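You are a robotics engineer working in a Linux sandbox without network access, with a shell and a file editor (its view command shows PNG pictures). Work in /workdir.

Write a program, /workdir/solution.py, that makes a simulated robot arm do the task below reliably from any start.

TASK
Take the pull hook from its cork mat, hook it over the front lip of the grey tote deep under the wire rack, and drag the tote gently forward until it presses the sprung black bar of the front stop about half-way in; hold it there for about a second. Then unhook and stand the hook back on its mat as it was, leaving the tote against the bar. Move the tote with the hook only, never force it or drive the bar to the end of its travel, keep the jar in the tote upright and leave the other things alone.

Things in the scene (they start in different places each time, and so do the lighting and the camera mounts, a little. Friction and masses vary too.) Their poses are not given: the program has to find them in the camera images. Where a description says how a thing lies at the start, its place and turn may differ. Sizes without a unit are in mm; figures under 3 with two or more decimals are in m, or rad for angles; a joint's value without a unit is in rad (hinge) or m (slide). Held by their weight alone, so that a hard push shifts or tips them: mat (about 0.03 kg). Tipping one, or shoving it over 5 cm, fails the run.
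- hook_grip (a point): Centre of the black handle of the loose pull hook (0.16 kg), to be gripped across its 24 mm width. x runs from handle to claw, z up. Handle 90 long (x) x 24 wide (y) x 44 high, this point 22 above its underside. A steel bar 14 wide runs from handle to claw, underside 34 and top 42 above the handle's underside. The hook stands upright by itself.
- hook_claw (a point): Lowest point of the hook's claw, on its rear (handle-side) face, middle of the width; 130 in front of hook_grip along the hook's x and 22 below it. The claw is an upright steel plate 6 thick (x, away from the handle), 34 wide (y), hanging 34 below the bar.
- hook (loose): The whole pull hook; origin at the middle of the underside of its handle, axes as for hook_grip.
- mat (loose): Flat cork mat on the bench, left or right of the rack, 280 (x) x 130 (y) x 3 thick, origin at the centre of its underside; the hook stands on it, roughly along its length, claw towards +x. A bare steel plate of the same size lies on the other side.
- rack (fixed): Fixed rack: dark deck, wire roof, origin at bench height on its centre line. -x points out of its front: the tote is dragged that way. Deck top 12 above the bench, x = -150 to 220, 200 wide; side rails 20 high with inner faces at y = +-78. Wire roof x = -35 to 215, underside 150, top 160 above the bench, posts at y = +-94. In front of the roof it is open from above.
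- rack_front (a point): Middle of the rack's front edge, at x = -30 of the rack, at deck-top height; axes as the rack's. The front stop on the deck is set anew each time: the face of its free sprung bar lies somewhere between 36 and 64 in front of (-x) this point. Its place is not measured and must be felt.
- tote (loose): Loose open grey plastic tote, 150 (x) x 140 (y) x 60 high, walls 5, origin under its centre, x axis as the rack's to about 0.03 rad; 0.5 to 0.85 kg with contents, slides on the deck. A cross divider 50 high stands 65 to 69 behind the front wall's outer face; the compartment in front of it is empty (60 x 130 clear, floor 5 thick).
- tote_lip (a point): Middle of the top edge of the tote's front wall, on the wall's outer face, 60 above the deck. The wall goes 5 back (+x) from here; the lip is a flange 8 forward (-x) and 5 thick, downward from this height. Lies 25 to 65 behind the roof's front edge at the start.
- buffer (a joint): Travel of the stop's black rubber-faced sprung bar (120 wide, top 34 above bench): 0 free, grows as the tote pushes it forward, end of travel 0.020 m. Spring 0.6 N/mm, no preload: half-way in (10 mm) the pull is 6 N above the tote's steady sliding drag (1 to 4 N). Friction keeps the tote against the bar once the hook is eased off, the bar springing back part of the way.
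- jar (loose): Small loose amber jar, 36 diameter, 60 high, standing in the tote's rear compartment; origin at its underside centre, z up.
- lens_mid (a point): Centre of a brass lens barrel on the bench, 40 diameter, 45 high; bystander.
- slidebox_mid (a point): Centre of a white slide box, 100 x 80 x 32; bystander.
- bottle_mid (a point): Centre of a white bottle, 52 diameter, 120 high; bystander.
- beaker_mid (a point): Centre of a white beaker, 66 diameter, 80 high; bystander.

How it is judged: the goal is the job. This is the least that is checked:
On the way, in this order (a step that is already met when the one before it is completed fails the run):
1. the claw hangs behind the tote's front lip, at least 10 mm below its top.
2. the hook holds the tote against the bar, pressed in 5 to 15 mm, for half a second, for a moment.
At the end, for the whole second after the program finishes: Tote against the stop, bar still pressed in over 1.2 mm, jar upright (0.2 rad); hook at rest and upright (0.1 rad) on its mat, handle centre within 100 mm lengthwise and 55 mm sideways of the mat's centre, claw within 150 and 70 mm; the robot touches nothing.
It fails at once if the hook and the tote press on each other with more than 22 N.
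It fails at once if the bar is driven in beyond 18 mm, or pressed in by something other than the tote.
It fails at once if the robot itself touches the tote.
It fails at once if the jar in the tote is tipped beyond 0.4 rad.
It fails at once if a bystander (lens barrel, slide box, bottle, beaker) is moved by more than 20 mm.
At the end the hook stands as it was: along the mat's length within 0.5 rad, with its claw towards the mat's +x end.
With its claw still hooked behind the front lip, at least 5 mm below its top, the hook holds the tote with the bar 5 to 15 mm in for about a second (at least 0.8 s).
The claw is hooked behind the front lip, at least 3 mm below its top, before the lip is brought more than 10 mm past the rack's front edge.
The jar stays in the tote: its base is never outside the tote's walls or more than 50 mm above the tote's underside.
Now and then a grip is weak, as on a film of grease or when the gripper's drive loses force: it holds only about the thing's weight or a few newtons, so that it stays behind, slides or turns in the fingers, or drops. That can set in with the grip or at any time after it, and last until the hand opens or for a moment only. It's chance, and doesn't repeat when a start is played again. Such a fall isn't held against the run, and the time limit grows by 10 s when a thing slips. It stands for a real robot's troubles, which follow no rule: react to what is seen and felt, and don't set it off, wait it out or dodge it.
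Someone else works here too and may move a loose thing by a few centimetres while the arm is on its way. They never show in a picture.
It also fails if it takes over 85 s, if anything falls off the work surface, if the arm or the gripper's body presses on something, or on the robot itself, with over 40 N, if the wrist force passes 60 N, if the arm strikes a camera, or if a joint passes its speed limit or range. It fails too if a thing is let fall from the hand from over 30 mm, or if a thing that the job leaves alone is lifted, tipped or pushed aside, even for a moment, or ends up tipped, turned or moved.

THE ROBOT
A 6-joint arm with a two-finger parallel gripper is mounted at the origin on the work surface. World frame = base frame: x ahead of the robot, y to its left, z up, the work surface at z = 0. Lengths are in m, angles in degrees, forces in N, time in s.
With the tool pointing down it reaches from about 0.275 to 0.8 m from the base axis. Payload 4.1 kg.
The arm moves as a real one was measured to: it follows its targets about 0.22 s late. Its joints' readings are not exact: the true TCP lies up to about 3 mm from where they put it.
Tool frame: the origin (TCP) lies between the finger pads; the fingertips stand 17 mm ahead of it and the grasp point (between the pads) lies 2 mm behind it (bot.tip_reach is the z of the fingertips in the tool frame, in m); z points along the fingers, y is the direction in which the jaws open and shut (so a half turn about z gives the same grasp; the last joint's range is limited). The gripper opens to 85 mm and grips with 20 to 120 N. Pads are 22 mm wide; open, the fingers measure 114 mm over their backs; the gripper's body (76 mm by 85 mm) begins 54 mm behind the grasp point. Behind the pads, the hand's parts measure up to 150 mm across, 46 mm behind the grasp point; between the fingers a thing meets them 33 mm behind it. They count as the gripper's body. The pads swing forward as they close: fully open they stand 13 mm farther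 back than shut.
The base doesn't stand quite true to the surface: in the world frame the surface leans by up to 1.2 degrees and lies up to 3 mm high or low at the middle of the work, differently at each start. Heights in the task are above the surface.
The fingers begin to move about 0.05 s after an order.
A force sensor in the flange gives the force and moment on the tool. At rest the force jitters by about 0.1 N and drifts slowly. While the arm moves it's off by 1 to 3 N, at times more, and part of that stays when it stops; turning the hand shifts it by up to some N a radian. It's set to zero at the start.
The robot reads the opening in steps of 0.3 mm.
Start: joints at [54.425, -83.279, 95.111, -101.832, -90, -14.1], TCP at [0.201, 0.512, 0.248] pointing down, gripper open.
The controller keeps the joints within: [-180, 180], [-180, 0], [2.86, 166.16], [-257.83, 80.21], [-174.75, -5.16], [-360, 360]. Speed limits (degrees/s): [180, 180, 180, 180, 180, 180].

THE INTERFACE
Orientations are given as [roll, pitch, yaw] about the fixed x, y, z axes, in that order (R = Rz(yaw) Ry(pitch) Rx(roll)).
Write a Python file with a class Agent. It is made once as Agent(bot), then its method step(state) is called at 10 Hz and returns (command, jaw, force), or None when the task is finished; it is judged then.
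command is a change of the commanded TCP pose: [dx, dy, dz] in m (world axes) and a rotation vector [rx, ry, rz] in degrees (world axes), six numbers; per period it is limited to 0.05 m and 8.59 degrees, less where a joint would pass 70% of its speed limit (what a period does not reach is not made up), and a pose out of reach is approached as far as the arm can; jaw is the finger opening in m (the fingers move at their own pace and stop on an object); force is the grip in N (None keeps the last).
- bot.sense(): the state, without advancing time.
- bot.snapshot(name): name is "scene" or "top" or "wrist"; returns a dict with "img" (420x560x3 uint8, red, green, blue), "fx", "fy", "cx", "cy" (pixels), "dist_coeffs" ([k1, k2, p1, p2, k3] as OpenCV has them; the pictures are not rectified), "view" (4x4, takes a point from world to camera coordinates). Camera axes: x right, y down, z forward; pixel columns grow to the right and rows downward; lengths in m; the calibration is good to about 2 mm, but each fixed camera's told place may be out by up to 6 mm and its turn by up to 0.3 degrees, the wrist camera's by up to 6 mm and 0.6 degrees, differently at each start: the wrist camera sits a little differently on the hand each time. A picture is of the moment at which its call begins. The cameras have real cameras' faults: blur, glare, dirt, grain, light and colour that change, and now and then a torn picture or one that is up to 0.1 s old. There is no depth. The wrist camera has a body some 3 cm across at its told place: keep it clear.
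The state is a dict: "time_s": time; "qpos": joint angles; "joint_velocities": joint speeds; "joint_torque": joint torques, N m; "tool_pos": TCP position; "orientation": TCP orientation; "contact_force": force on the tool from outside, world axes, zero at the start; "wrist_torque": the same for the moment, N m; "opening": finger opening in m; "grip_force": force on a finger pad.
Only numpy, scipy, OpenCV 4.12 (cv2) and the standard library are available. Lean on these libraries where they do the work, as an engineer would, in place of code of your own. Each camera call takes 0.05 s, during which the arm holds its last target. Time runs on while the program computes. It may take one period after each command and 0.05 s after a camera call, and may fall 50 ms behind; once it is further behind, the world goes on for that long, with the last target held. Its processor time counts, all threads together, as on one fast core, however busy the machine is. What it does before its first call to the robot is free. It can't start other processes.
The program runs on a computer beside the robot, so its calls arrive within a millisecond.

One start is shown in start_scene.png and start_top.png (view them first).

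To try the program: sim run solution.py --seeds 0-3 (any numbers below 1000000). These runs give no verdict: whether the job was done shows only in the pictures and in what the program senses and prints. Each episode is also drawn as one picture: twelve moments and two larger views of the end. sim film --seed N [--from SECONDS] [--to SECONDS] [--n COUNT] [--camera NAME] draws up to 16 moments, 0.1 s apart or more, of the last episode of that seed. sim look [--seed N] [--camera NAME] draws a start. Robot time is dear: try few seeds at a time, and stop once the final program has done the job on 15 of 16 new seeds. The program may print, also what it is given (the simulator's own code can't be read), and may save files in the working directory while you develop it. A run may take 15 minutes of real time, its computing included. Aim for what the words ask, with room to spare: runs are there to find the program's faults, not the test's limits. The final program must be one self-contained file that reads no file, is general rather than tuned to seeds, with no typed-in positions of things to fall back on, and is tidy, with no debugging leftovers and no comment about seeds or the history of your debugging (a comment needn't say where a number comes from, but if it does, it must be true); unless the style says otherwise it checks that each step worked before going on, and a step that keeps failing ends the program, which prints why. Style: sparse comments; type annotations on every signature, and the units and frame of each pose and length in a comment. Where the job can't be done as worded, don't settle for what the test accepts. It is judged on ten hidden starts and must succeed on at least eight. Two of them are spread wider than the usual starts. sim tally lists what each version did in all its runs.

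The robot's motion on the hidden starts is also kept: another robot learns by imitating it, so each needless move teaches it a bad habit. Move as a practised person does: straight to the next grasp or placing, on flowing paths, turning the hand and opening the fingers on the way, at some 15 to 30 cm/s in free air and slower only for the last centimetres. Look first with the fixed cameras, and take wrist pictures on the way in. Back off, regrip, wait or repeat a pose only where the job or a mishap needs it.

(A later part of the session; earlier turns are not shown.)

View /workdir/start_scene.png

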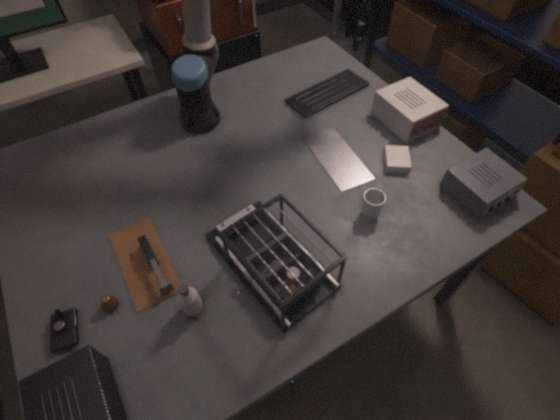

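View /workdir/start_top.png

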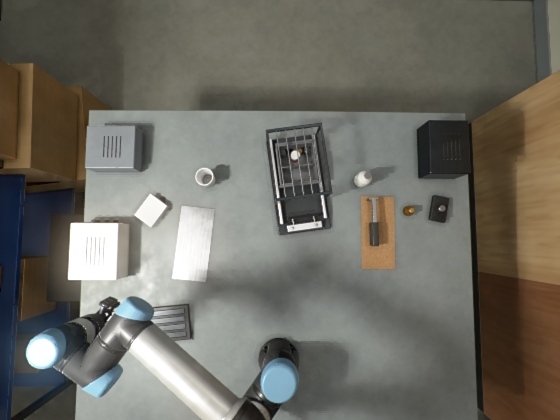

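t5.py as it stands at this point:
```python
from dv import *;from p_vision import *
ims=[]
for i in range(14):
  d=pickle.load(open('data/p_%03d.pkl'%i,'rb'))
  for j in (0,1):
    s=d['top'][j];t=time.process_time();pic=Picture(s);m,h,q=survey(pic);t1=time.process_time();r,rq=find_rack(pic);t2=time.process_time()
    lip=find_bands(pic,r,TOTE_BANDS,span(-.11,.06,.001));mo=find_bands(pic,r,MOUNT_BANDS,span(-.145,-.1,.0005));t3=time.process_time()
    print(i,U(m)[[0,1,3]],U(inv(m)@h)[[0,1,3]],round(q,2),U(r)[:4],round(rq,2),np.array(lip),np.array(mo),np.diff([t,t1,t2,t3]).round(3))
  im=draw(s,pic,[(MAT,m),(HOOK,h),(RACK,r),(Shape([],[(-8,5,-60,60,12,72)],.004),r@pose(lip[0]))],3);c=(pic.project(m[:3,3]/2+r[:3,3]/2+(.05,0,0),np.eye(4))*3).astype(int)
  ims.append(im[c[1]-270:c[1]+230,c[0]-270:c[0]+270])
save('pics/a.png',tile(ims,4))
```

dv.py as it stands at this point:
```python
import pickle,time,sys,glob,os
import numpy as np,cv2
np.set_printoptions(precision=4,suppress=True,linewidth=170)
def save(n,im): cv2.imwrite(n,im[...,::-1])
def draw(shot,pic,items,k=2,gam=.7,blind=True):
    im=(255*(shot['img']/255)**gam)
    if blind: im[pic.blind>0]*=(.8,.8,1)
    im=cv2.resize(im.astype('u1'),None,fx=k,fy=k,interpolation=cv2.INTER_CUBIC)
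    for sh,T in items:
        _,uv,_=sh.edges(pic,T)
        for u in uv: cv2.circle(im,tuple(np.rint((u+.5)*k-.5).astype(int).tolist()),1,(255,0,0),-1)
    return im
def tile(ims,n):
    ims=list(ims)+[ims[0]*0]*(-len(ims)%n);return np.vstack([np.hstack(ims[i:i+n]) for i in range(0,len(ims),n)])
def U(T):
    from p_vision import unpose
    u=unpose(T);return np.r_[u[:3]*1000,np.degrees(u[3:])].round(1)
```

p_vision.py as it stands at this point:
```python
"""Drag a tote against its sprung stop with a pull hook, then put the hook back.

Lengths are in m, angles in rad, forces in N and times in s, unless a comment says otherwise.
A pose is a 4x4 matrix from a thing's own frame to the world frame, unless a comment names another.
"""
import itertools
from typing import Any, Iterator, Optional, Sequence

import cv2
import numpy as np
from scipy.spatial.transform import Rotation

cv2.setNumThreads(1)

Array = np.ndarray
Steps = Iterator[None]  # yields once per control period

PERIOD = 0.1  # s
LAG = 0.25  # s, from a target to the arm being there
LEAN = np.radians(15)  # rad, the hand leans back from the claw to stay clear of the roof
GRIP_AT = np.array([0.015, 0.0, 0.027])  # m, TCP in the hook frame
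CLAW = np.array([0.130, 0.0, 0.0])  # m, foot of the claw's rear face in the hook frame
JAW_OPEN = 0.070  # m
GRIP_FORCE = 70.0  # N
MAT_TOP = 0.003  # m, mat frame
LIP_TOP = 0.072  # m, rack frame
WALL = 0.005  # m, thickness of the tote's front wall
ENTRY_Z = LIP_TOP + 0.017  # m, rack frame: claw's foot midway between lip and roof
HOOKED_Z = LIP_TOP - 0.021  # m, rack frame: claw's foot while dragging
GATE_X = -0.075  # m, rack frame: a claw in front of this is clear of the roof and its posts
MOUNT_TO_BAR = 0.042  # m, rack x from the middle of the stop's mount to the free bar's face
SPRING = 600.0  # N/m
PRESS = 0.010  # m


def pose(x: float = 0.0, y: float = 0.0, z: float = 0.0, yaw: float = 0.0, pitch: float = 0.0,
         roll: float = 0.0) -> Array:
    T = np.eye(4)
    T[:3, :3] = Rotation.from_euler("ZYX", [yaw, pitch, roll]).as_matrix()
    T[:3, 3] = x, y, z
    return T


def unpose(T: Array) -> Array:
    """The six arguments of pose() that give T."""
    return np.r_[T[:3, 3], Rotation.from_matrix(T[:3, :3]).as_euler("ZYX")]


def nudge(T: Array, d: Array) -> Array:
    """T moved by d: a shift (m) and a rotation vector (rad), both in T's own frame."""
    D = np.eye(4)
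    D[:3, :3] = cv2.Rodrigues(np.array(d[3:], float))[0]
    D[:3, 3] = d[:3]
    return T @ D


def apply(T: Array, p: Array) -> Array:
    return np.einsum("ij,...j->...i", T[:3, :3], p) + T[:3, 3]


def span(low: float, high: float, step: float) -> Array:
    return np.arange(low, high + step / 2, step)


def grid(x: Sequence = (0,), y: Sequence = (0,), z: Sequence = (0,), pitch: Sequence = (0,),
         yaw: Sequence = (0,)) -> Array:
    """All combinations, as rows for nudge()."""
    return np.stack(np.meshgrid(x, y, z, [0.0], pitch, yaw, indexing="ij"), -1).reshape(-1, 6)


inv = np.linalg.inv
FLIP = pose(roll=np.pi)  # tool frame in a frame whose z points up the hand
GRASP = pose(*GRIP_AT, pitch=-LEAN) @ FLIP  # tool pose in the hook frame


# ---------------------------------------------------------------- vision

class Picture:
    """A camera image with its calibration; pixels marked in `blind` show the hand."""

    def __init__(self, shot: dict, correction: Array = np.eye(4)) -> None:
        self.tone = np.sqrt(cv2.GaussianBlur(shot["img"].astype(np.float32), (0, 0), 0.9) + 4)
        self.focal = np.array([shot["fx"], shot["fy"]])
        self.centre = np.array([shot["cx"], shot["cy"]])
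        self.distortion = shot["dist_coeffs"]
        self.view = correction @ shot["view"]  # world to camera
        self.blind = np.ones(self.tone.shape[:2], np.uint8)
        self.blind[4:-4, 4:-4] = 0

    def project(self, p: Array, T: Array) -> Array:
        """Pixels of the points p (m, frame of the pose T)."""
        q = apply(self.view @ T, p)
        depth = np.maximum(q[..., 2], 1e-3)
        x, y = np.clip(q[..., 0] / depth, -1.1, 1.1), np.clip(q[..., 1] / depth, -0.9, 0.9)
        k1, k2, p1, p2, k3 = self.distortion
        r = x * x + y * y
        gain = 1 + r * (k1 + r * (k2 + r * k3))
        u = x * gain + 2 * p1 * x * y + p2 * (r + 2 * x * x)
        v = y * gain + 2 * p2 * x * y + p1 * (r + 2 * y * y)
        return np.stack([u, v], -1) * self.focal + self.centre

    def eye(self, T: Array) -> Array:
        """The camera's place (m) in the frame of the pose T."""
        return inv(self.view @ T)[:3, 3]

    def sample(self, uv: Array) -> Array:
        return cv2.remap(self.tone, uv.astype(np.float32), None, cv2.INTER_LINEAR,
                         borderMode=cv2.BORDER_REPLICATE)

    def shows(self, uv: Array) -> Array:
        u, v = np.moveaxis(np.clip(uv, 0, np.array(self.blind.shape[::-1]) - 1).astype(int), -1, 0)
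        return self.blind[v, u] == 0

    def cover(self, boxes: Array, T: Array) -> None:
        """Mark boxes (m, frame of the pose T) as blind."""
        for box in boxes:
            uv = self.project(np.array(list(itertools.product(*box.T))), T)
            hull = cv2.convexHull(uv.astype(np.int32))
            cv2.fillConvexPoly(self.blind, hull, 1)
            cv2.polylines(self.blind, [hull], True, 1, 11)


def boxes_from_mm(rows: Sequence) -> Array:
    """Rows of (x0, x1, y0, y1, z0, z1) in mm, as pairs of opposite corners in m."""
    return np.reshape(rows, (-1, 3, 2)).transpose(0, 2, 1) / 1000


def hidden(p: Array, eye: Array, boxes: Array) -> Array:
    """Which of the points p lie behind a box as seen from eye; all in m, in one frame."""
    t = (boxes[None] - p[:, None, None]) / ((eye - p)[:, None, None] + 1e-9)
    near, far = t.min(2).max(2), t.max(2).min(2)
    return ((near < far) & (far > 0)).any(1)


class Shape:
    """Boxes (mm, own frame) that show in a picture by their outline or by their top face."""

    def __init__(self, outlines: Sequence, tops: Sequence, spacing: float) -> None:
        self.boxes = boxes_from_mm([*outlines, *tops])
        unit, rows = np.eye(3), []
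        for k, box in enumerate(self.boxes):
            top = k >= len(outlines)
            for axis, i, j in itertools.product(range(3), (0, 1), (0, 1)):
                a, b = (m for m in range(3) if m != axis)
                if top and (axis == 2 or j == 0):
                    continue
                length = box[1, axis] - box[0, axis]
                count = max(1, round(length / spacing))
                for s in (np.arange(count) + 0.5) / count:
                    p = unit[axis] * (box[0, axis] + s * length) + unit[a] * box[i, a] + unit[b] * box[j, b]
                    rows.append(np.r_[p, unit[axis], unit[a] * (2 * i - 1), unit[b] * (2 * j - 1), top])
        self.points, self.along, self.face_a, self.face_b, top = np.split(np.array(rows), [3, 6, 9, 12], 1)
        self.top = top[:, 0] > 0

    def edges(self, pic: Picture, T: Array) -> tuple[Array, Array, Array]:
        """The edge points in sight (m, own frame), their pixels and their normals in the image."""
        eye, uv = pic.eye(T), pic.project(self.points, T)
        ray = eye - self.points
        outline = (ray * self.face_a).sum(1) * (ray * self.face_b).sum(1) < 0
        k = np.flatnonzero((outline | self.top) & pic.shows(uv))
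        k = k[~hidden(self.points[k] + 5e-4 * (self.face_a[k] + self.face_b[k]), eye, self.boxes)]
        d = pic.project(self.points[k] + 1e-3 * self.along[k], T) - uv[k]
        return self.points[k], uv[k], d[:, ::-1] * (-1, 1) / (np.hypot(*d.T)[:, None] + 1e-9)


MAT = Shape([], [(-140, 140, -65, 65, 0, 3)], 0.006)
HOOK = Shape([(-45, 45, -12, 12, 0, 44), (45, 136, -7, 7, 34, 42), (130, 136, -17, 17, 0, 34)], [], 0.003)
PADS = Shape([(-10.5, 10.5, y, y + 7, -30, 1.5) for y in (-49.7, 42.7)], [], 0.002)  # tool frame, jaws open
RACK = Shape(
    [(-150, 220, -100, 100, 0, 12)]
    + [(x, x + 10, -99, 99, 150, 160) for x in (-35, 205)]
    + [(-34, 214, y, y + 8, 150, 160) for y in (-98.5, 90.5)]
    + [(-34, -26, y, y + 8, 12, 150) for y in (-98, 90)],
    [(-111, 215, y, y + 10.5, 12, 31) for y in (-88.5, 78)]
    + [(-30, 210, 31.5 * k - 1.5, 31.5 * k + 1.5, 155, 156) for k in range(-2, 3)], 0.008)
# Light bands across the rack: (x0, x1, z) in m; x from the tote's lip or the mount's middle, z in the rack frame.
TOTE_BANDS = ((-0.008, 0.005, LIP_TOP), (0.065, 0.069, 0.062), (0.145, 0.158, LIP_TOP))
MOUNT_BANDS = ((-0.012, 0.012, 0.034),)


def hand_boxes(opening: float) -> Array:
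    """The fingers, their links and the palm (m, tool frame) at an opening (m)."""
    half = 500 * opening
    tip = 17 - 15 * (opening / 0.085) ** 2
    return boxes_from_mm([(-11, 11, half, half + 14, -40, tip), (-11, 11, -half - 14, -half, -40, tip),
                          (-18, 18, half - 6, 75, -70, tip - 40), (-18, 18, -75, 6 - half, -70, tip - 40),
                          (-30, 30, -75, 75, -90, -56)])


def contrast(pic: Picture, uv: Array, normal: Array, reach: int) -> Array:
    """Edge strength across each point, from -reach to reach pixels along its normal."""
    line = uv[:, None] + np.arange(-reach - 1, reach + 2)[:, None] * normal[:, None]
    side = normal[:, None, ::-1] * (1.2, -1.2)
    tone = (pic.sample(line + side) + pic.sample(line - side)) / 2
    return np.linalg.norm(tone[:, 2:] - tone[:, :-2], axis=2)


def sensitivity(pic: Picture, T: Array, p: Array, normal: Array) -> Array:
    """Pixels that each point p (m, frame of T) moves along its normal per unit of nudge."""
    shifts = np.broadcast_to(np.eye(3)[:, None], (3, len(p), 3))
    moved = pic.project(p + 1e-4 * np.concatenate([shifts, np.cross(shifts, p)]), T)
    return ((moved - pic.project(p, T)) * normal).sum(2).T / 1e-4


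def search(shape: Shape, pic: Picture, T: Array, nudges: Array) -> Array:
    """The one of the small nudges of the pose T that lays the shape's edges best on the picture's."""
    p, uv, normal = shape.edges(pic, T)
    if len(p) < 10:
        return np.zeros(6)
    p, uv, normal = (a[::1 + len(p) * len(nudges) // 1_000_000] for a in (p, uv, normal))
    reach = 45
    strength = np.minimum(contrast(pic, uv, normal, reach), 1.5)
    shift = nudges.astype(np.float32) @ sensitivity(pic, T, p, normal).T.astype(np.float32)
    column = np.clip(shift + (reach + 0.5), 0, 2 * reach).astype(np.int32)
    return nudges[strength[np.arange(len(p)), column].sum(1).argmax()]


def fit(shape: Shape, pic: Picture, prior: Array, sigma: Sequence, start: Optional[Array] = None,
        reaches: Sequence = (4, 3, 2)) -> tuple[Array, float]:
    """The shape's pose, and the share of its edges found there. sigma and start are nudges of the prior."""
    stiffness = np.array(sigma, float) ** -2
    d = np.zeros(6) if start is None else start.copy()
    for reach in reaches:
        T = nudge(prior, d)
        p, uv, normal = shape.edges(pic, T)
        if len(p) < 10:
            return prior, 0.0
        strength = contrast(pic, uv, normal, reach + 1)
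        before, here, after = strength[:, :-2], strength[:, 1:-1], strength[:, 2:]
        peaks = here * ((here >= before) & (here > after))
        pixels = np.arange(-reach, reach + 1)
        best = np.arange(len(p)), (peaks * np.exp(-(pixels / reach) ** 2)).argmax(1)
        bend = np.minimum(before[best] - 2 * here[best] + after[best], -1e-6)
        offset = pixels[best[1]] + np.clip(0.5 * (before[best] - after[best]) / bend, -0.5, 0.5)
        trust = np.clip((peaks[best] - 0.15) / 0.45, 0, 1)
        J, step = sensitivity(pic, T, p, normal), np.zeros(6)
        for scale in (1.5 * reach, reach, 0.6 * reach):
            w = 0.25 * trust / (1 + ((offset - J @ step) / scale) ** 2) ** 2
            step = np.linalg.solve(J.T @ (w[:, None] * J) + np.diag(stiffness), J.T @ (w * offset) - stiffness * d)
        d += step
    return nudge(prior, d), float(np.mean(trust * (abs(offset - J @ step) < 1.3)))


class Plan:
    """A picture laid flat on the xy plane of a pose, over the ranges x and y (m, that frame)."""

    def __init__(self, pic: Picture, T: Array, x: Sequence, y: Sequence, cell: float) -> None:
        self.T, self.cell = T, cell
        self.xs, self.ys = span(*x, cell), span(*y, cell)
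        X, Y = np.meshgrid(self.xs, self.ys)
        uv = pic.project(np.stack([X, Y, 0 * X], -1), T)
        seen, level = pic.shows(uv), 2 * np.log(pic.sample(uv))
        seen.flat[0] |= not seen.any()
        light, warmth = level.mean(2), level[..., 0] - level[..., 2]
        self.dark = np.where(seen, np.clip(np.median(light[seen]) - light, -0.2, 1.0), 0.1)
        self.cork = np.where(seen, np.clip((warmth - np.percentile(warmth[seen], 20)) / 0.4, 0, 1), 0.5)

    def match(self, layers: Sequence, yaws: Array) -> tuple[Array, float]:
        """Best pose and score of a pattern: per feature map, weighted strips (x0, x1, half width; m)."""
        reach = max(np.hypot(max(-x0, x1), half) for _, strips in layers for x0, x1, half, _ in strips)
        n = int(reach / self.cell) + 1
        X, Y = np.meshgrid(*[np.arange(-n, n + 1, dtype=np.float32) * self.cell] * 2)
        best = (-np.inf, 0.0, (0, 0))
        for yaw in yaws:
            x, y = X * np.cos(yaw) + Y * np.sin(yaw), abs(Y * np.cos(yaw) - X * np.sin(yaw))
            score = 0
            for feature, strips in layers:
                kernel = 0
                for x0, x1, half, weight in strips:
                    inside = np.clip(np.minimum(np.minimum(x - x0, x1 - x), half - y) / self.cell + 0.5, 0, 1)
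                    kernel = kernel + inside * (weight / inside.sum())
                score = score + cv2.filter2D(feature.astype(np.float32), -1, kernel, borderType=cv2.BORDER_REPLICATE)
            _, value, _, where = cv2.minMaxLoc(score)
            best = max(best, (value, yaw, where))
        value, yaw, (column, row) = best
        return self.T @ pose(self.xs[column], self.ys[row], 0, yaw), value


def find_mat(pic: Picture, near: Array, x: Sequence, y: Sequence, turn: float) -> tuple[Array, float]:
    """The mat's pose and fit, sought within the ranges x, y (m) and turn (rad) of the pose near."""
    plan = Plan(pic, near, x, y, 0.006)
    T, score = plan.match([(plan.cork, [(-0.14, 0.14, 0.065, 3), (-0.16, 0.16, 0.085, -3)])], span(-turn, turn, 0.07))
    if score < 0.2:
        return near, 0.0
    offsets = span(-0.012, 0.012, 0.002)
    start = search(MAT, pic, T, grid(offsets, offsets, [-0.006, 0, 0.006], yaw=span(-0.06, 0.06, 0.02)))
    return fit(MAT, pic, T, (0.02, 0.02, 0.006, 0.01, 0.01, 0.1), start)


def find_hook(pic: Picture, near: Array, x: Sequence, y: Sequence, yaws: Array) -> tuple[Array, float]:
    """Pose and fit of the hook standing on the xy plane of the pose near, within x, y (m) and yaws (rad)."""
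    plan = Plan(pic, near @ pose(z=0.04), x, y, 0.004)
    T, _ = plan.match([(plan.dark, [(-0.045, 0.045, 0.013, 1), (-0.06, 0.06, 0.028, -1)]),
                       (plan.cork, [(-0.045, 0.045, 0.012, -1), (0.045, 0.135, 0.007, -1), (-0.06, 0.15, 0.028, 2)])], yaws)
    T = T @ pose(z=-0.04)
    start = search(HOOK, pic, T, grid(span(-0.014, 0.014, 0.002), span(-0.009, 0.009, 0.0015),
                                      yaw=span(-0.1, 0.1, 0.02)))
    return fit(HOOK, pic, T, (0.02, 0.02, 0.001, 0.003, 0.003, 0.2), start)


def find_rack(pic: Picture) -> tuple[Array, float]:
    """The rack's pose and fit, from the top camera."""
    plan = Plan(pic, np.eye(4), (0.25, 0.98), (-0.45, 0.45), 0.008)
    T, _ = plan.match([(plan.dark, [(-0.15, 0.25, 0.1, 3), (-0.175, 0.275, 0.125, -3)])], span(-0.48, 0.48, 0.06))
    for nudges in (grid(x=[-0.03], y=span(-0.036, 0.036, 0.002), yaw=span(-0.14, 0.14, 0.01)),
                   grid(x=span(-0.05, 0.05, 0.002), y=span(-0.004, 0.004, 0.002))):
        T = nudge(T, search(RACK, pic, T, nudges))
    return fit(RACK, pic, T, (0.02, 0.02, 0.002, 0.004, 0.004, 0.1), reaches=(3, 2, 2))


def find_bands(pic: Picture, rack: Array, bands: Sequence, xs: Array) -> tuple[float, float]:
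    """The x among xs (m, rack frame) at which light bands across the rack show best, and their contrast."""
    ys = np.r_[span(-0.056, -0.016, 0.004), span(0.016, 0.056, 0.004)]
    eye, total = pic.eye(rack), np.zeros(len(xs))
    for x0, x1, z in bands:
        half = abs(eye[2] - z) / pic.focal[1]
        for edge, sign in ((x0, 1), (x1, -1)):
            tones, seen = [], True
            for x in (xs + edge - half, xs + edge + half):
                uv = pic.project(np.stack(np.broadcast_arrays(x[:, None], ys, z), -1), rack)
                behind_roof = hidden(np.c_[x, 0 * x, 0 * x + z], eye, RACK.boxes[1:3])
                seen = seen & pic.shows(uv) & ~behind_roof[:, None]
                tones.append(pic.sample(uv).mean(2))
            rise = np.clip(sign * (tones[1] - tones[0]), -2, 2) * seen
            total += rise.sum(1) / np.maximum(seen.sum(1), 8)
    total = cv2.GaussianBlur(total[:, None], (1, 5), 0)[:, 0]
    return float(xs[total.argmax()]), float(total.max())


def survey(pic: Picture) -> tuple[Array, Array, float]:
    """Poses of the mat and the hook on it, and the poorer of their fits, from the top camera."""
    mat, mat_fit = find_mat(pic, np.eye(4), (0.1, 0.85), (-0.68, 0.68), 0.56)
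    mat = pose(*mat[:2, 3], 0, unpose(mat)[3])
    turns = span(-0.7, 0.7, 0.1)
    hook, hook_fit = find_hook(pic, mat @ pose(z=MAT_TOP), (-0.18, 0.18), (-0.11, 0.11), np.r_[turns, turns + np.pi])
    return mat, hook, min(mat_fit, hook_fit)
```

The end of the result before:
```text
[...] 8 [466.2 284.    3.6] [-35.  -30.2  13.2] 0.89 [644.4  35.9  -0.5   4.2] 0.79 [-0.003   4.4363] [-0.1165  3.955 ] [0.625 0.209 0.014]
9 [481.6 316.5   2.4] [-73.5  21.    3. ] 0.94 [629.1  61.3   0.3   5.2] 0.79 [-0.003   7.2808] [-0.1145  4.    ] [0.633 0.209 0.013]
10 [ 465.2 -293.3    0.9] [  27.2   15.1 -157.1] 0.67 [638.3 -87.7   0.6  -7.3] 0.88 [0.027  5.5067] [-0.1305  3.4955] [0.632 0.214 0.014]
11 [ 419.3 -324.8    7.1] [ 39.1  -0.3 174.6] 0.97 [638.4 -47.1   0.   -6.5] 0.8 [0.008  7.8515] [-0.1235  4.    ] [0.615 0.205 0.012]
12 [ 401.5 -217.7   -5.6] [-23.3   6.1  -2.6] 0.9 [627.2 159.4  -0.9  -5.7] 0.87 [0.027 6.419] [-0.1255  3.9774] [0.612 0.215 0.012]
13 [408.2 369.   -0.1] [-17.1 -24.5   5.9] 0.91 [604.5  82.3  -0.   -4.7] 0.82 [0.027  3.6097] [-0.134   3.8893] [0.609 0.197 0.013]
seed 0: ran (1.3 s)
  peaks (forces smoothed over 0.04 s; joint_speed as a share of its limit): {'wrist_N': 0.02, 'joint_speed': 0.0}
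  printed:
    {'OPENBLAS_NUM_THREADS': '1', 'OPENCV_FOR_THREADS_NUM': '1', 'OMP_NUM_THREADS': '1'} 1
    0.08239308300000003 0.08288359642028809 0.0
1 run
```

```bash
cd /workdir; export OPENBLAS_NUM_THREADS=1; python3 -m cProfile -s tottime t5.py | grep -A22 "function calls"
```

```text
         1096698 function calls (1081294 primitive calls) in 26.007 seconds

   Ordered by: internal time

   ncalls  tottime  percall  cumtime  percall filename:lineno(function)
     2632   18.893    0.007   18.893    0.007 {filter2D}
    14784    1.149    0.000    1.149    0.000 {method 'reduce' of 'numpy.ufunc' objects}
       14    0.749    0.053    0.749    0.053 {resize}
        1    0.608    0.608    0.608    0.608 {imwrite}
       84    0.524    0.006   19.682    0.234 p_vision.py:258(match)
        1    0.420    0.420    0.420    0.420 shape_base.py:220(vstack)
      112    0.365    0.003    1.441    0.013 p_vision.py:205(search)
       14    0.259    0.018    1.179    0.084 dv.py:5(draw)
     2114    0.257    0.000    0.497    0.000 p_vision.py:90(project)
      364    0.245    0.001    0.532    0.001 p_vision.py:190(contrast)
    12292    0.183    0.000    0.183    0.000 _methods.py:98(_clip)
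     1260    0.181    0.000    0.181    0.000 {remap}
      868    0.171    0.000    1.048    0.001 p_vision.py:128(hidden)
    24694    0.118    0.000    0.118    0.000 {method 'astype' of 'numpy.ndarray' objects}
     2114    0.106    0.000    0.106    0.000 {built-in method numpy._core._multiarray_umath.c_einsum}
      420    0.074    0.000    1.261    0.003 p_vision.py:155(edges)
     3884    0.071    0.000    0.101    0.000 _index_tricks_impl.py:344(__getitem__)
       84    0.061    0.001    0.061    0.001 {GaussianBlur}
```

```bash
cd /workdir; export OPENBLAS_NUM_THREADS=1; python3 - <<'E'
s=open('p_vision.py').read()
a=s.index("    def match(");b=s.index("def find_mat")
s=s[:a]+'''    def match(self, layers: Sequence, yaws: Array) -> tuple[Array, float]:
        """Best pose and score of a pattern: per feature map, weighted strips (x0, x1, half width; m)."""
        rows, columns = self.dark.shape
        pad = int(max(max(-x0, x1) for _, strips in layers for x0, x1, _, _ in strips) / self.cell) + 2
        best = (-np.inf, 0.0, 0.0, 0.0)
        for yaw in yaws:
            c, s = np.cos(yaw), np.sin(yaw)
            turn = np.array([[c, -s], [s, c]])
            width, height = (abs(turn) @ (columns, rows)).astype(int)
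            origin = np.array([columns - 1, rows - 1]) / 2 - turn @ (width / 2 + pad, height / 2 + pad)
            score = np.zeros((height, width), np.float32)
            for feature, strips in layers:
                turned = cv2.warpAffine(feature, np.c_[turn, origin], (width + 2 * pad, height + 2 * pad),
                                        flags=cv2.INTER_LINEAR | cv2.WARP_INVERSE_MAP, borderValue=cv2.mean(feature))
                for x0, x1, half, weight in strips:
                    size = (2 * int((x1 - x0) / 2 / self.cell) + 1, 2 * int(half / self.cell) + 1)
                    left = pad + round((x0 + x1) / 2 / self.cell)
                    score += weight * cv2.blur(turned, size)[pad:pad + height, left:left + width]
            _, value, _, where = cv2.minMaxLoc(score)
            best = max(best, (value, yaw, *(origin + turn @ np.add(where, pad))))
        value, yaw, column, row = best
        return self.T @ pose(self.xs[0] + column * self.cell, self.ys[0] + row * self.cell, 0, yaw), value


'''+s[b:]
s=s.replace("-0.2, 1.0), 0.1)","-0.2, 1.0), 0.1).astype(np.float32)").replace("0.4, 0, 1), 0.5)","0.4, 0, 1), 0.5).astype(np.float32)")
s=s.replace("x, y, 0.004)\n    T, _","x, y, 0.0035)\n    T, _").replace('''grid(span(-0.014, 0.014, 0.002), span(-0.009, 0.009, 0.0015),
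                                      yaw=span(-0.1, 0.1, 0.02)))''','''grid(span(-0.014, 0.014, 0.002), span(-0.0045, 0.0045, 0.0015),
                                      yaw=span(-0.045, 0.045, 0.015)))''').replace("turns = span(-0.7, 0.7, 0.1)","turns = span(-0.72, 0.72, 0.06)").replace("(0.02, 0.02, 0.001, 0.003, 0.003, 0.2), start)","(0.02, 0.02, 0.001, 0.003, 0.003, 0.2), start, (3, 2, 2))")
open('p_vision.py','w').write(s)
E
python3 t5.py | cut -c1-150
```

```text
0 [418.8 232.8  -4.2] [-27.8   1.4  -5.6] 0.83 [572.2 -18.1  -0.3   7.9] 0.81 [0.012  7.1242] [-0.1295  4.    ] [0.166 0.086 0.014]
0 [418.8 232.8  -4.2] [-27.8   1.4  -5.6] 0.83 [572.2 -18.1  -0.3   7.9] 0.81 [0.012  7.1056] [-0.129  4.   ] [0.113 0.088 0.014]
1 [ 411.7 -345.7   -1.6] [ 54.2 -12.6 179.2] 0.86 [ 608.7 -147.3    1.    -8.6] 0.86 [0.013  5.6167] [-0.115  4.   ] [0.14  0.096 0.014]
1 [ 411.7 -345.7   -1.6] [ 54.2 -12.7 179.1] 0.86 [ 608.7 -147.3    1.    -8.6] 0.86 [0.013  5.6159] [-0.115  4.   ] [0.112 0.084 0.015]
2 [ 377.2 -336.6   -3.9] [  79.2   22.7 -161.1] 0.98 [636.7 -68.8   0.3   0.1] 0.78 [0.021  5.7885] [-0.133  4.   ] [0.168 0.087 0.015]
2 [ 377.3 -336.6   -4. ] [  79.3   22.8 -161.1] 0.98 [636.2 -68.5   0.6   0.4] 0.78 [0.022  5.8688] [-0.133  4.   ] [0.113 0.084 0.013]
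3 [456.8 438.8  -5.9] [-59.9   2.8  -3.8] 0.88 [635.4  72.8   0.6  -7.6] 0.83 [0.005  5.4053] [-0.119   3.8396] [0.115 0.085 0.013]
3 [456.7 438.6  -5.9] [-59.6   3.4  -4. ] 0.88 [635.7  70.4   0.3  -5.5] 0.77 [0.005  5.2549] [-0.1205  3.8091] [0.109 0.08  0.013]
4 [538.7 259.2   1.4] [-56.7  28.9   3. ] 0.97 [673.5   4.4  -0.3  -7.8] 0.82 [0.023 7.923] [-0.1215  4.    ] [0.109 0.08  0.013]
4 [538.7 259.1   1.4] [-56.8  29.2   2.8] 0.98 [673.5   4.4  -0.4  -7.8] 0.82 [0.023 7.949] [-0.1215  4.    ] [0.111 0.084 0.013]
5 [ 363.  -255.4   -7.7] [ -6.8 -24.3  25.3] 0.91 [607.5  87.6  -1.2  -4.2] 0.83 [-0.004   5.6866] [-0.1335  3.9606] [0.115 0.083 0.015]
5 [ 363.  -255.4   -7.7] [ -6.8 -24.3  25.3] 0.9 [607.5  87.7  -1.2  -4.2] 0.83 [-0.004   5.6915] [-0.1335  3.9606] [0.114 0.084 0.015]
6 [ 468.5 -298.     8.4] [-16.2  20.5 -22.6] 0.89 [643.1  28.2  -0.7  -4.6] 0.86 [0.024  6.2637] [-0.1285  4.    ] [0.118 0.085 0.015]
6 [ 468.6 -298.     8.4] [-16.2  20.5 -22.6] 0.89 [643.1  28.2  -0.7  -4.6] 0.87 [0.024  6.2625] [-0.1285  4.    ] [0.114 0.082 0.012]
7 [ 323.7 -312.    -1.1] [  77.2    6.9 -167.7] 0.93 [654.4 -47.3   0.3  -1.6] 0.84 [0.017  7.9805] [-0.11  4.  ] [0.112 0.082 0.013]
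7 [ 324.2 -311.9   -1. ] [  77.1    6.9 -167.8] 0.91 [654.3 -47.3   0.3  -1.6] 0.84 [0.017  8.0426] [-0.11  4.  ] [0.109 0.081 0.014]
8 [466.2 284.    3.6] [-34.3 -25.8  20.4] 0.88 [644.4  35.9  -0.5   4.2] 0.8 [-0.005  4.426] [-0.1165  3.9551] [0.115 0.084 0.014]
8 [466.2 284.4   3.8] [-33.7 -25.7  20. ] 0.91 [644.2  35.7  -0.2   4.3] 0.79 [-0.003  4.782] [-0.1165  3.9614] [0.118 0.084 0.013]
9 [481.6 316.5   2.4] [-73.6  21.1   2.9] 0.95 [629.5  57.4  -0.    3.7] 0.74 [-0.003   7.2136] [-0.114  4.   ] [0.115 0.083 0.014]
9 [481.5 316.5   2.4] [-73.6  21.1   3. ] 0.95 [629.5  57.4  -0.1   3.7] 0.74 [-0.002   7.1872] [-0.1135  4.    ] [0.112 0.083 0.014]
10 [ 465.2 -293.3    0.9] [  27.2   15.1 -157.1] 0.67 [638.3 -87.8   0.6  -7.3] 0.88 [0.027  5.5332] [-0.1305  3.4954] [0.116 0.086 0.014]
10 [ 465.2 -293.4    0.9] [  26.5   14.6 -157.5] 0.89 [638.4 -88.2   0.3  -7.5] 0.87 [0.027  5.3028] [-0.1305  2.5075] [0.116 0.083 0.015]
11 [ 419.3 -324.8    7.1] [ 39.1  -0.4 174.6] 0.97 [638.4 -47.2   0.1  -6.6] 0.81 [0.008  7.8656] [-0.1235  4.    ] [0.12  0.086 0.013]
11 [ 419.3 -324.7    7. ] [ 39.   -0.4 174.6] 0.97 [638.4 -47.2   0.   -6.6] 0.81 [0.008  7.8483] [-0.123  4.   ] [0.113 0.087 0.014]
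12 [ 401.5 -217.7   -5.6] [-23.3   6.   -2.5] 0.88 [627.3 160.9  -1.   -6.8] 0.81 [0.027  6.3573] [-0.125   3.9764] [0.113 0.086 0.014]
12 [ 401.5 -217.7   -5.6] [-23.4   6.1  -2.6] 0.89 [627.3 160.9  -1.   -6.8] 0.81 [0.027  6.3459] [-0.125   3.9772] [0.111 0.085 0.014]
13 [408.2 369.   -0.1] [-17.1 -24.5   5.9] 0.91 [604.3  80.9   0.3  -4.1] 0.86 [0.027  3.6802] [-0.134  3.914] [0.115 0.086 0.015]
13 [407.7 369.   -0.1] [-17.  -24.6   6. ] 0.92 [604.5  80.9   0.2  -4.1] 0.85 [0.027  3.5215] [-0.134   3.9199] [0.134 0.134 0.025]
```

```bash
cd /workdir; python3 - <<'E'
s=open('p_vision.py').read()
s=s.replace('''(-88.5, 78)]
    + [(-30, 210, 31.5 * k - 1.5, 31.5 * k + 1.5, 155, 156) for k in range(-2, 3)], 0.008)''','''(-88.5, 78)], 0.007)''')
open('p_vision.py','w').write(s)
E
cat > p_agent.py <<'E'


# ---------------------------------------------------------------- motion

XY, Z, TURN = np.array([1, 1, 0, 0, 0, 0]), np.array([0, 0, 1, 0, 0, 0]), np.array([0, 0, 0, 1, 1, 1])
ALL = XY + Z + TURN


def coordinates(tool: Array) -> Array:
    """x, y, z (m), yaw, pitch, roll (rad) of a tool pose; the yaw keeps the last joint in range."""
    q = unpose(tool @ FLIP)
    q[3] = (q[3] + np.pi / 2) % (2 * np.pi) - np.pi / 2
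    return q


class Motion:
    """The commanded tool coordinates (world frame), as a sum of smooth, overlapping strokes."""

    def __init__(self, q: Array) -> None:
        self.q, self.goal, self.rate = q.copy(), q.copy(), np.zeros(6)
        self.clock = 0.0
        self.strokes: list[tuple[Array, float, float]] = []

    def add(self, change: Array, duration: float, delay: float = 0.0) -> None:
        self.strokes.append((change, self.clock + delay, duration))
        self.goal = self.goal + change

    def to(self, q: Array, duration: float, delay: float = 0.0, axes: Array = ALL) -> None:
        self.add((q - self.goal) * axes, duration, delay)

    def halt(self) -> None:
        self.strokes, self.goal = [], self.q.copy()

    def left(self) -> float:
        return max([start + duration - self.clock for _, start, duration in self.strokes], default=0.0)

    def time_to(self, q: Array) -> float:
        """Duration (s) of a free stroke to q within the speeds of the tool and the last joint."""
        turn = q[3] - self.goal[3]
        swing = np.arctan2(q[1], q[0]) - np.arctan2(self.goal[1], self.goal[0])
        cruise = max(np.linalg.norm(q[:3] - self.goal[:3]) / 0.30, abs(turn) / 1.35, abs(turn - swing) / 1.85)
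        return cruise + 0.8

    def advance(self) -> None:
        self.clock += PERIOD
        self.strokes = [s for s in self.strokes if s[1] + s[2] > self.clock + 1e-6]
        q = self.goal - sum(change * (1 - self.progress(self.clock - start, duration))
                            for change, start, duration in self.strokes)
        self.q, self.rate = q, (q - self.q) / PERIOD

    @staticmethod
    def progress(t: float, duration: float) -> float:
        """Share of a stroke done after t: cosine ramps of the speed, level in between."""
        if t > duration / 2:
            return 1 - Motion.progress(duration - t, duration)
        t, ramp = max(t, 0.0), min(0.8, duration / 2)
        done = (t - ramp / np.pi * np.sin(np.pi * t / ramp)) / 2 if t < ramp else t - ramp / 2
        return done / (duration - ramp)


def feel_bar(travel: Array, pull: Array, expected: float) -> float:
    """Where the pull (N) starts to rise at the spring's rate; travel and result in m along the drag."""
    knees = expected + span(-0.012, 0.012, 0.0002)
    drag = pull - SPRING * np.maximum(travel - knees[:, None], 0)
    misfit = ((drag - drag.mean(1, keepdims=True)) ** 2).sum(1) / 0.9 ** 2
    return float(knees[(misfit + ((knees - expected) / 0.002) ** 2).argmin()])


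# ---------------------------------------------------------------- the job

class Failure(Exception):
    """The job cannot go on."""


class Agent:
    def __init__(self, bot: Any) -> None:
        self.bot = bot
        self.state: dict = {}
        self.jaw = JAW_OPEN
        self.correction = np.eye(4)  # told to true wrist camera frame
        self.grip: Optional[Array] = None  # hook pose in the tool frame while it is held
        self.job = self.run()

    def step(self, state: dict) -> Optional[tuple[Array, float, float]]:
        if not self.state:
            self.motion = Motion(coordinates(self.tool(state)))
        self.state = state
        try:
            next(self.job)
        except StopIteration:
            return None
        except Failure as why:
            print(f"Stopped: {why}")
            return None
        before = pose(*self.motion.q)
        self.motion.advance()
        after = pose(*self.motion.q)
        turn = Rotation.from_matrix(after[:3, :3] @ before[:3, :3].T).as_rotvec(degrees=True)
        return np.r_[after[:3, 3] - before[:3, 3], turn], self.jaw, GRIP_FORCE

    def note(self, *a): pass

    def tool(self, state: Optional[dict] = None) -> Array:
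        state = state or self.state
        return pose(*state["tool_pos"], *np.radians(state["orientation"][::-1]))

    def wait(self, duration: float) -> Steps:
        for _ in range(round(duration / PERIOD)):
            yield

    def finish(self, early: float = 0.0) -> Steps:
        yield from self.wait(self.motion.left() - early)

    def wrist_picture(self) -> Picture:
        self.state = self.bot.sense()
        pic = Picture(self.bot.snapshot("wrist"), self.correction)
        pic.cover(hand_boxes(self.state["opening"]), self.tool())
        return pic

    def holding(self, hook: Array) -> Array:
        return coordinates(hook @ inv(self.grip))

    def run(self) -> Steps:
        self.calibrate()
        top = Picture(self.bot.snapshot("top"))
        self.mat, self.hook, quality = survey(top)
        self.note("survey", self.mat, self.hook, quality)
        self.top = top
        yield from self.pick()
        yield from self.hook_on()
        yield from self.drag()
        yield from self.put_back()

    def calibrate(self) -> None:
        tool = self.tool()
        pic = Picture(self.bot.snapshot("wrist"))
        pic.blind[345:] = 1
        offsets = span(-0.008, 0.008, 0.001)
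        start = search(PADS, pic, tool, grid(offsets, offsets, offsets[::2]))
        seen, quality = fit(PADS, pic, tool, (0.004, 0.004, 0.004, 1e-4, 1e-4, 0.005), start, (3, 2))
        self.note("cal", inv(tool) @ seen, quality)
        if quality > 0.4:
            self.correction = pic.view @ seen @ inv(pic.view @ tool)

    def pick(self) -> Steps:
        m = self.motion
        hover = 0.065 * Z
        q = coordinates(self.hook @ GRASP)
        duration = max(m.time_to(q), 1.6)
        m.to(q, duration, axes=XY + TURN)
        m.to(q + hover, 1.6, duration - 1.1, Z)
        yield from self.wait(0.3)
        self.rack, quality = find_rack(self.top)
        self.note("rack", self.rack, quality)
        yield from self.wait(duration - 0.7)
        heights = []
        for look in range(10):
            pic = self.wrist_picture()
            mat, mq = find_mat(pic, self.mat, (-0.22, 0.22), (-0.15, 0.15), 0.21)
            near = mat @ pose(*unpose(inv(mat) @ self.hook)[:2], MAT_TOP, unpose(inv(mat) @ self.hook)[3])
            hook, hq = find_hook(pic, near, (-0.12, 0.21), (-0.1, 0.1), span(-0.42, 0.42, 0.06))
            self.note("look", mat, mq, hook, hq)
            if mq > 0.4 and hq > 0.5:
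                self.mat, self.hook = mat, hook
                heights.append(hook[2, 3])
                self.hook[2, 3] = np.median(heights[-3:])
                q = coordinates(self.hook @ GRASP)
                shift = np.linalg.norm((q - m.goal)[:2])
                m.to(q + hover, 0.5 + 8 * shift)
                if look >= 2 and shift < 0.008:
                    break
            yield from self.wait(0.3)
        else:
            raise Failure("hook not seen")
        m.to(q, 0.9)
        yield from self.wait(0.4)
        pic = self.wrist_picture()
        self.note("late", *fit(HOOK, pic, self.hook, (0.005, 0.005, 0.001, 0.003, 0.003, 0.03)))
        yield from self.finish(0.1)
        self.jaw = 0.0
        for _ in range(15):
            last = self.state["opening"]
            yield
            if self.state["opening"] < 0.03 and last - self.state["opening"] < 0.001:
                break
        pic = self.wrist_picture()
        tool = self.tool()
        u = unpose(inv(tool @ inv(GRASP)) @ self.hook)
        guess = tool @ inv(GRASP) @ pose(u[0], 0, u[2], 0, u[4])
        seen, quality = fit(HOOK, pic, guess, (0.004, 0.002, 0.001, 0.005, 0.005, 0.01),
                            search(HOOK, pic, guess, grid(span(-0.01, 0.01, 0.001), span(-0.003, 0.003, 0.001))))
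        self.grip = inv(tool) @ seen
        self.note("grip", GRASP @ inv(tool) @ guess, GRASP @ self.grip, quality)
        self.home = inv(self.mat) @ self.hook

    def check(self) -> Picture:
        pic = self.wrist_picture()
        tool = self.tool()
        seen, quality = fit(HOOK, pic, tool @ self.grip, (0.01, 1e-4, 0.003, 1e-3, 0.1, 1e-3))
        self.note("held", inv(tool @ self.grip) @ seen, quality)
        pic.cover(HOOK.boxes, tool @ self.grip)
        return pic

    def carry(self, q: Array, delay: float) -> float:
        m = self.motion
        duration = m.time_to(q)
        forward = np.r_[self.rack[:2, 0], 0, 0, 0, 0]
        advance = forward @ (q - m.goal)
        if advance < 0:
            m.add(advance * forward, max(0.6 * duration, 0.6 - advance / 0.25), delay)
        m.to(q, duration, delay, XY + TURN)
        return delay + duration

    def at_rack(self, x: float, z: float) -> Array:
        return self.holding(self.rack @ pose(x - CLAW[0], 0, z))

    def claw(self) -> Array:
        return apply(inv(self.rack) @ self.tool() @ self.grip, CLAW)

    def hook_on(self) -> Steps:
        m = self.motion
        gate = self.at_rack(GATE_X, ENTRY_Z + 0.004)
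        m.to(gate, 0.9, axes=Z)
        duration = self.carry(gate, 0.3)
        yield from self.wait(0.7)
        self.check()
        yield from self.wait(duration - 1.4)
        top = Picture(self.bot.snapshot("top"))
        self.lip, lq = find_bands(top, self.rack, TOTE_BANDS, span(-0.11, 0.07, 0.001))
        mount, mq = find_bands(self.top, self.rack, MOUNT_BANDS, span(-0.145, -0.1, 0.0005))
        self.bar = mount + MOUNT_TO_BAR
        self.note("lip", self.lip, lq, mount, mq)
        yield from self.wait(0.2)
        x = self.lip + WALL + np.interp(self.lip, (0.01, 0.03), (0.02, 0.014))
        m.add(self.at_rack(x, ENTRY_Z) - gate, 1.4)
        yield from self.wait(0.4)
        racks = []
        for _ in range(4):
            pic = self.check()
            start = search(RACK, pic, self.rack, grid(span(-0.02, 0.02, 0.002), span(-0.014, 0.014, 0.002), [-0.005, 0, 0.005], yaw=[-0.015, 0, 0.015]))
            rack, quality = fit(RACK, pic, self.rack, (0.02, 0.02, 0.005, 0.008, 0.008, 0.02), start)
            self.note("rackw", rack, quality, find_bands(pic, rack, MOUNT_BANDS, span(-0.145, -0.1, 0.0005)), find_bands(pic, rack, TOTE_BANDS[:2], self.lip + span(-0.015, 0.015, 0.001)))
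            if quality > 0.4:
                racks.append(unpose(rack))
                self.rack = pose(*np.median(racks, 0))
                m.to(self.at_rack(x, ENTRY_Z), 0.5)
            yield from self.wait(0.2 if _ < 3 else 0.1)
        m.to(self.at_rack(x, HOOKED_Z), 0.8)
        yield from self.finish(0.1)

    def drag(self) -> Steps:
        m = self.motion
        back = -np.r_[self.rack[:3, 0], 0, 0, 0]
        expected = -(self.bar + WALL)
        knee, speed, felt = expected, 0.0, []
        for tick in range(150):
            if tick % 4 == 1 and speed > 0.02:
                self.check()
            travel = -self.claw()[0]
            felt.append((travel, -self.state["contact_force"] @ back[:3]))
            near = np.array([f for f in felt if f[0] > max(expected - 0.025, 0.004 - self.lip - WALL)])
            if len(near) > 3:
                knee = feel_bar(*near.T, expected)
            sent = -apply(inv(self.rack) @ pose(*m.goal) @ FLIP @ self.grip, CLAW)[0]
            rest = knee + PRESS - sent
            if rest < 0.0003:
                break
            speed = min(speed + 0.015, np.interp(rest, (0, 0.004, 0.018, 0.04), (0.005, 0.014, 0.018, 0.06)))
            m.add(back * min(speed * PERIOD, rest), PERIOD)
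            yield
        self.note("felt", np.array(felt), expected, knee)
        yield from self.wait(0.6)
        self.check()
        yield from self.wait(0.5)
        m.add(-0.010 * back, 1.4)
        m.add(-0.008 * back, 0.6, 1.1)
        yield from self.finish(0.3)

    def put_back(self) -> Steps:
        m = self.motion
        m.add((ENTRY_Z + 0.004 - HOOKED_Z) * Z, 0.7)
        u = unpose(self.home)
        flip = np.pi * round(u[3] / np.pi)
        home = pose(np.clip(u[0] * np.cos(flip), -0.06, -0.025) * np.cos(flip), np.clip(u[1], -0.02, 0.02), MAT_TOP, flip + np.clip(u[3] - flip, -0.12, 0.12))
        q = self.holding(self.mat @ home)
        duration = self.carry(q, 0.5)
        m.to(q + 0.012 * Z, 1.1, duration - 0.6, Z)
        yield from self.wait(0.8)
        self.check()
        yield from self.wait(duration - 1.1)
        for _ in range(2):
            pic = self.check()
            mat, mq = find_mat(pic, self.mat, (-0.22, 0.22), (-0.15, 0.15), 0.21)
            self.note("mat", mat, mq)
            yield from self.wait(0.3)
        m.to(q + 0.0005 * Z, 0.7)
        yield from self.finish(-0.2)
        self.jaw = 0.055
        self.grip = None
        yield from self.wait(0.3)
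        m.add(0.08 * Z, 0.9)
        yield from self.finish(-0.2)
        pic = self.wrist_picture()
        self.note("end", *find_hook(pic, self.mat @ home, (-0.12, 0.21), (-0.1, 0.1), span(-0.42, 0.42, 0.06)))
        top = Picture(self.bot.snapshot("top"))
        self.note("endlip", find_bands(top, find_rack(self.top)[0], TOTE_BANDS, span(-0.11, 0.07, 0.0005)), self.bar)
E
cat > p_log.py <<'E'


import pickle as _pk, time as _tm
class _Bot:
    def __init__(s,b): s.b=b;s.shots=[];s.tip_reach=b.tip_reach
    def sense(s): return s.b.sense()
    def snapshot(s,n):
        st=s.b.sense();x=s.b.snapshot(n);s.shots.append(dict(x,name=n,st=st));return x
_A=Agent
class Agent(_A):
    def __init__(s,bot): s.log=[];s.notes=[];super().__init__(_Bot(bot))
    def note(s,*a):
        import copy;s.notes.append((s.state['time_s'],len(s.bot.shots)-1,copy.deepcopy(a)))
    def dump(s):
        fn='/workdir/data/r_%d_%d.pkl'%(int([x for x in s.bot.shots if x['name']=='top'][0]['view'][2,3]*1e5),int(_tm.time())%100000)
        _pk.dump((s.log,s.notes,s.bot.shots,s.correction),open(fn,'wb'));print(fn)
    def step(s,st):
        t=_tm.process_time()
        try: r=super().step(st)
        except Exception: s.dump();raise
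        s.log.append(dict(st,q=s.motion.q.copy(),jaw=s.jaw,cpu=_tm.process_time()-t,grip=s.grip))
        if r is None or 84.5<st['time_s']<84.7: s.dump()
        return r
E
cat > rep.py <<'E'
from dv import *
def F(a):
    if isinstance(a,np.ndarray) and a.shape==(4,4): return str(U(a))
    if isinstance(a,np.ndarray) and a.ndim==2: return '..'
    if isinstance(a,(tuple,list)): return '('+' '.join(map(F,a))+')'
    if isinstance(a,(float,np.floating)): return '%.4f'%a if abs(a)<.2 else '%.2f'%a
    return str(a)
for f in sys.argv[1:]:
    log,notes,shots,C=pickle.load(open(f,'rb'));print(f,'cpu',np.sort([l['cpu'] for l in log])[-5:].round(2))
    for t,k,a in notes: print(' %.2f #%d'%(t,k),*map(F,a))
E
cat p_vision.py p_agent.py p_log.py > dev.py; sim run dev.py --seeds 0-1; python3 rep.py data/r_*
```

```text
seed 0: ran (24.92 s, 0.07 s of it while the program computed)
  peaks (forces smoothed over 0.04 s; joint_speed as a share of its limit): {'wrist_N': 13.29, 'joint_speed': 0.52}
  printed:
    /workdir/data/r_124600_18239.pkl
seed 1: stopped at 17.53 s: the force at the wrist passed 60 N (17.53 s, 0.05 s of it while the program computed)
  peaks (forces smoothed over 0.04 s; joint_speed as a share of its limit): {'wrist_N': 67.41, 'joint_speed': 0.41}
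seed 0 drawn, picture: /workdir/pics/film_20_0.png
seed 1 drawn, picture: /workdir/pics/film_20_1.png
2 run
data/r_124600_18239.pkl cpu [0.06 0.06 0.07 0.14 0.27]
 0.00 #0 cal [-2.5  1.7 -2.2  0.  -0.   0. ] 0.79
 0.00 #1 survey [ 411.7 -345.7    0.    -1.6    0.     0. ] [ 465.5 -359.9    3.   177.6   -0.     0. ] 0.86
 0.47 #1 rack [ 608.7 -147.6    1.1   -8.7    0.1   -0. ] 0.94
 3.67 #2 look [ 408.2 -350.9    1.5   -1.1   -0.     0. ] 0.98 [ 460.5 -363.3    4.3  177.5    0.    -0. ] 0.76
 4.02 #3 look [ 408.4 -351.6    1.4   -1.5   -0.3    0.1] 0.96 [ 466.3 -366.2    4.5  175.5    0.3   -0.1] 0.47
 4.37 #4 look [ 408.  -351.2   -0.    -1.4   -0.2    0.2] 0.92 [ 465.5 -362.2    2.8  177.8    0.2   -0.2] 0.63
 4.82 #5 late [ 465.4 -361.6    2.9  177.9    0.3   -0.1] 0.58
 5.77 #6 grip [ 0.2  0.  -0.9 -0.  -0.   0. ] [ 0.4  0.2 -0.7 -0.3 -0.1 -0. ] 0.64
 6.52 #7 held [ 0.3  0.  -2.3  0.  -0.3 -0. ] 0.46
 8.67 #8 lip 0.0130 5.66 -0.1150 4.00
 9.32 #9 held [ 0.6  0.  -1.1  0.  -0.7 -0. ] 0.57
 9.32 #9 rackw [ 604.4 -146.8    0.7   -8.1    0.2    0. ] 0.74 (-0.1140 3.01) (-0.0020 0.0000)
 9.57 #10 held [-0.2  0.   0.5  0.   0.5 -0. ] 0.61
 9.57 #10 rackw [ 604.  -146.4    0.3   -7.8    0.3    0.2] 0.71 (-0.1130 2.74) (-0.0020 0.0000)
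 9.82 #11 held [-0.2  0.   0.   0.  -0.  -0. ] 0.51
 9.82 #11 rackw [ 604.3 -146.5    0.    -7.6    0.1    0.5] 0.62 (-0.1135 2.55) (-0.0020 0.27)
 10.07 #12 held [-0.5  0.  -0.4  0.  -0.3 -0. ] 0.50
 10.07 #12 rackw [ 604.1 -146.7    0.6   -7.6    0.2    0.5] 0.56 (-0.1125 2.22) (-0.0010 0.30)
 11.42 #13 held [ 0.9  0.  -0.3  0.  -1.  -0. ] 0.47
 11.87 #14 held [-0.8  0.1  2.1  0.   1.2 -0. ] 0.52
 12.32 #15 held [-0.7  0.1  0.5  0.   0.  -0. ] 0.55
 12.77 #16 held [-0.8  0.1  0.6  0.   0.2 -0. ] 0.41
 14.52 #16 felt .. 0.0680 0.0696
 15.12 #17 held [-0.6  0.1  0.7  0.   0.8 -0. ] 0.41
 17.87 #18 held [ 0.   0.  -0.   0.   0.1 -0. ] 0.45
 20.52 #19 held [ 0.9  0.  -3.7  0.  -1.   0. ] 0.42
 20.52 #19 mat [ 408.4 -351.1    1.4   -1.4   -0.3    0.2] 0.98
 20.87 #20 held [ 0.5  0.  -2.8  0.  -0.5 -0. ] 0.36
 20.87 #20 mat [ 323.7 -349.    -0.4   -1.4   -0.4    0.2] 0.82
 23.52 #21 end [ 465.8 -362.     3.   178.5    0.2   -0.2] 0.62
 23.52 #22 endlip (-0.0765 7.25) -0.0730
```

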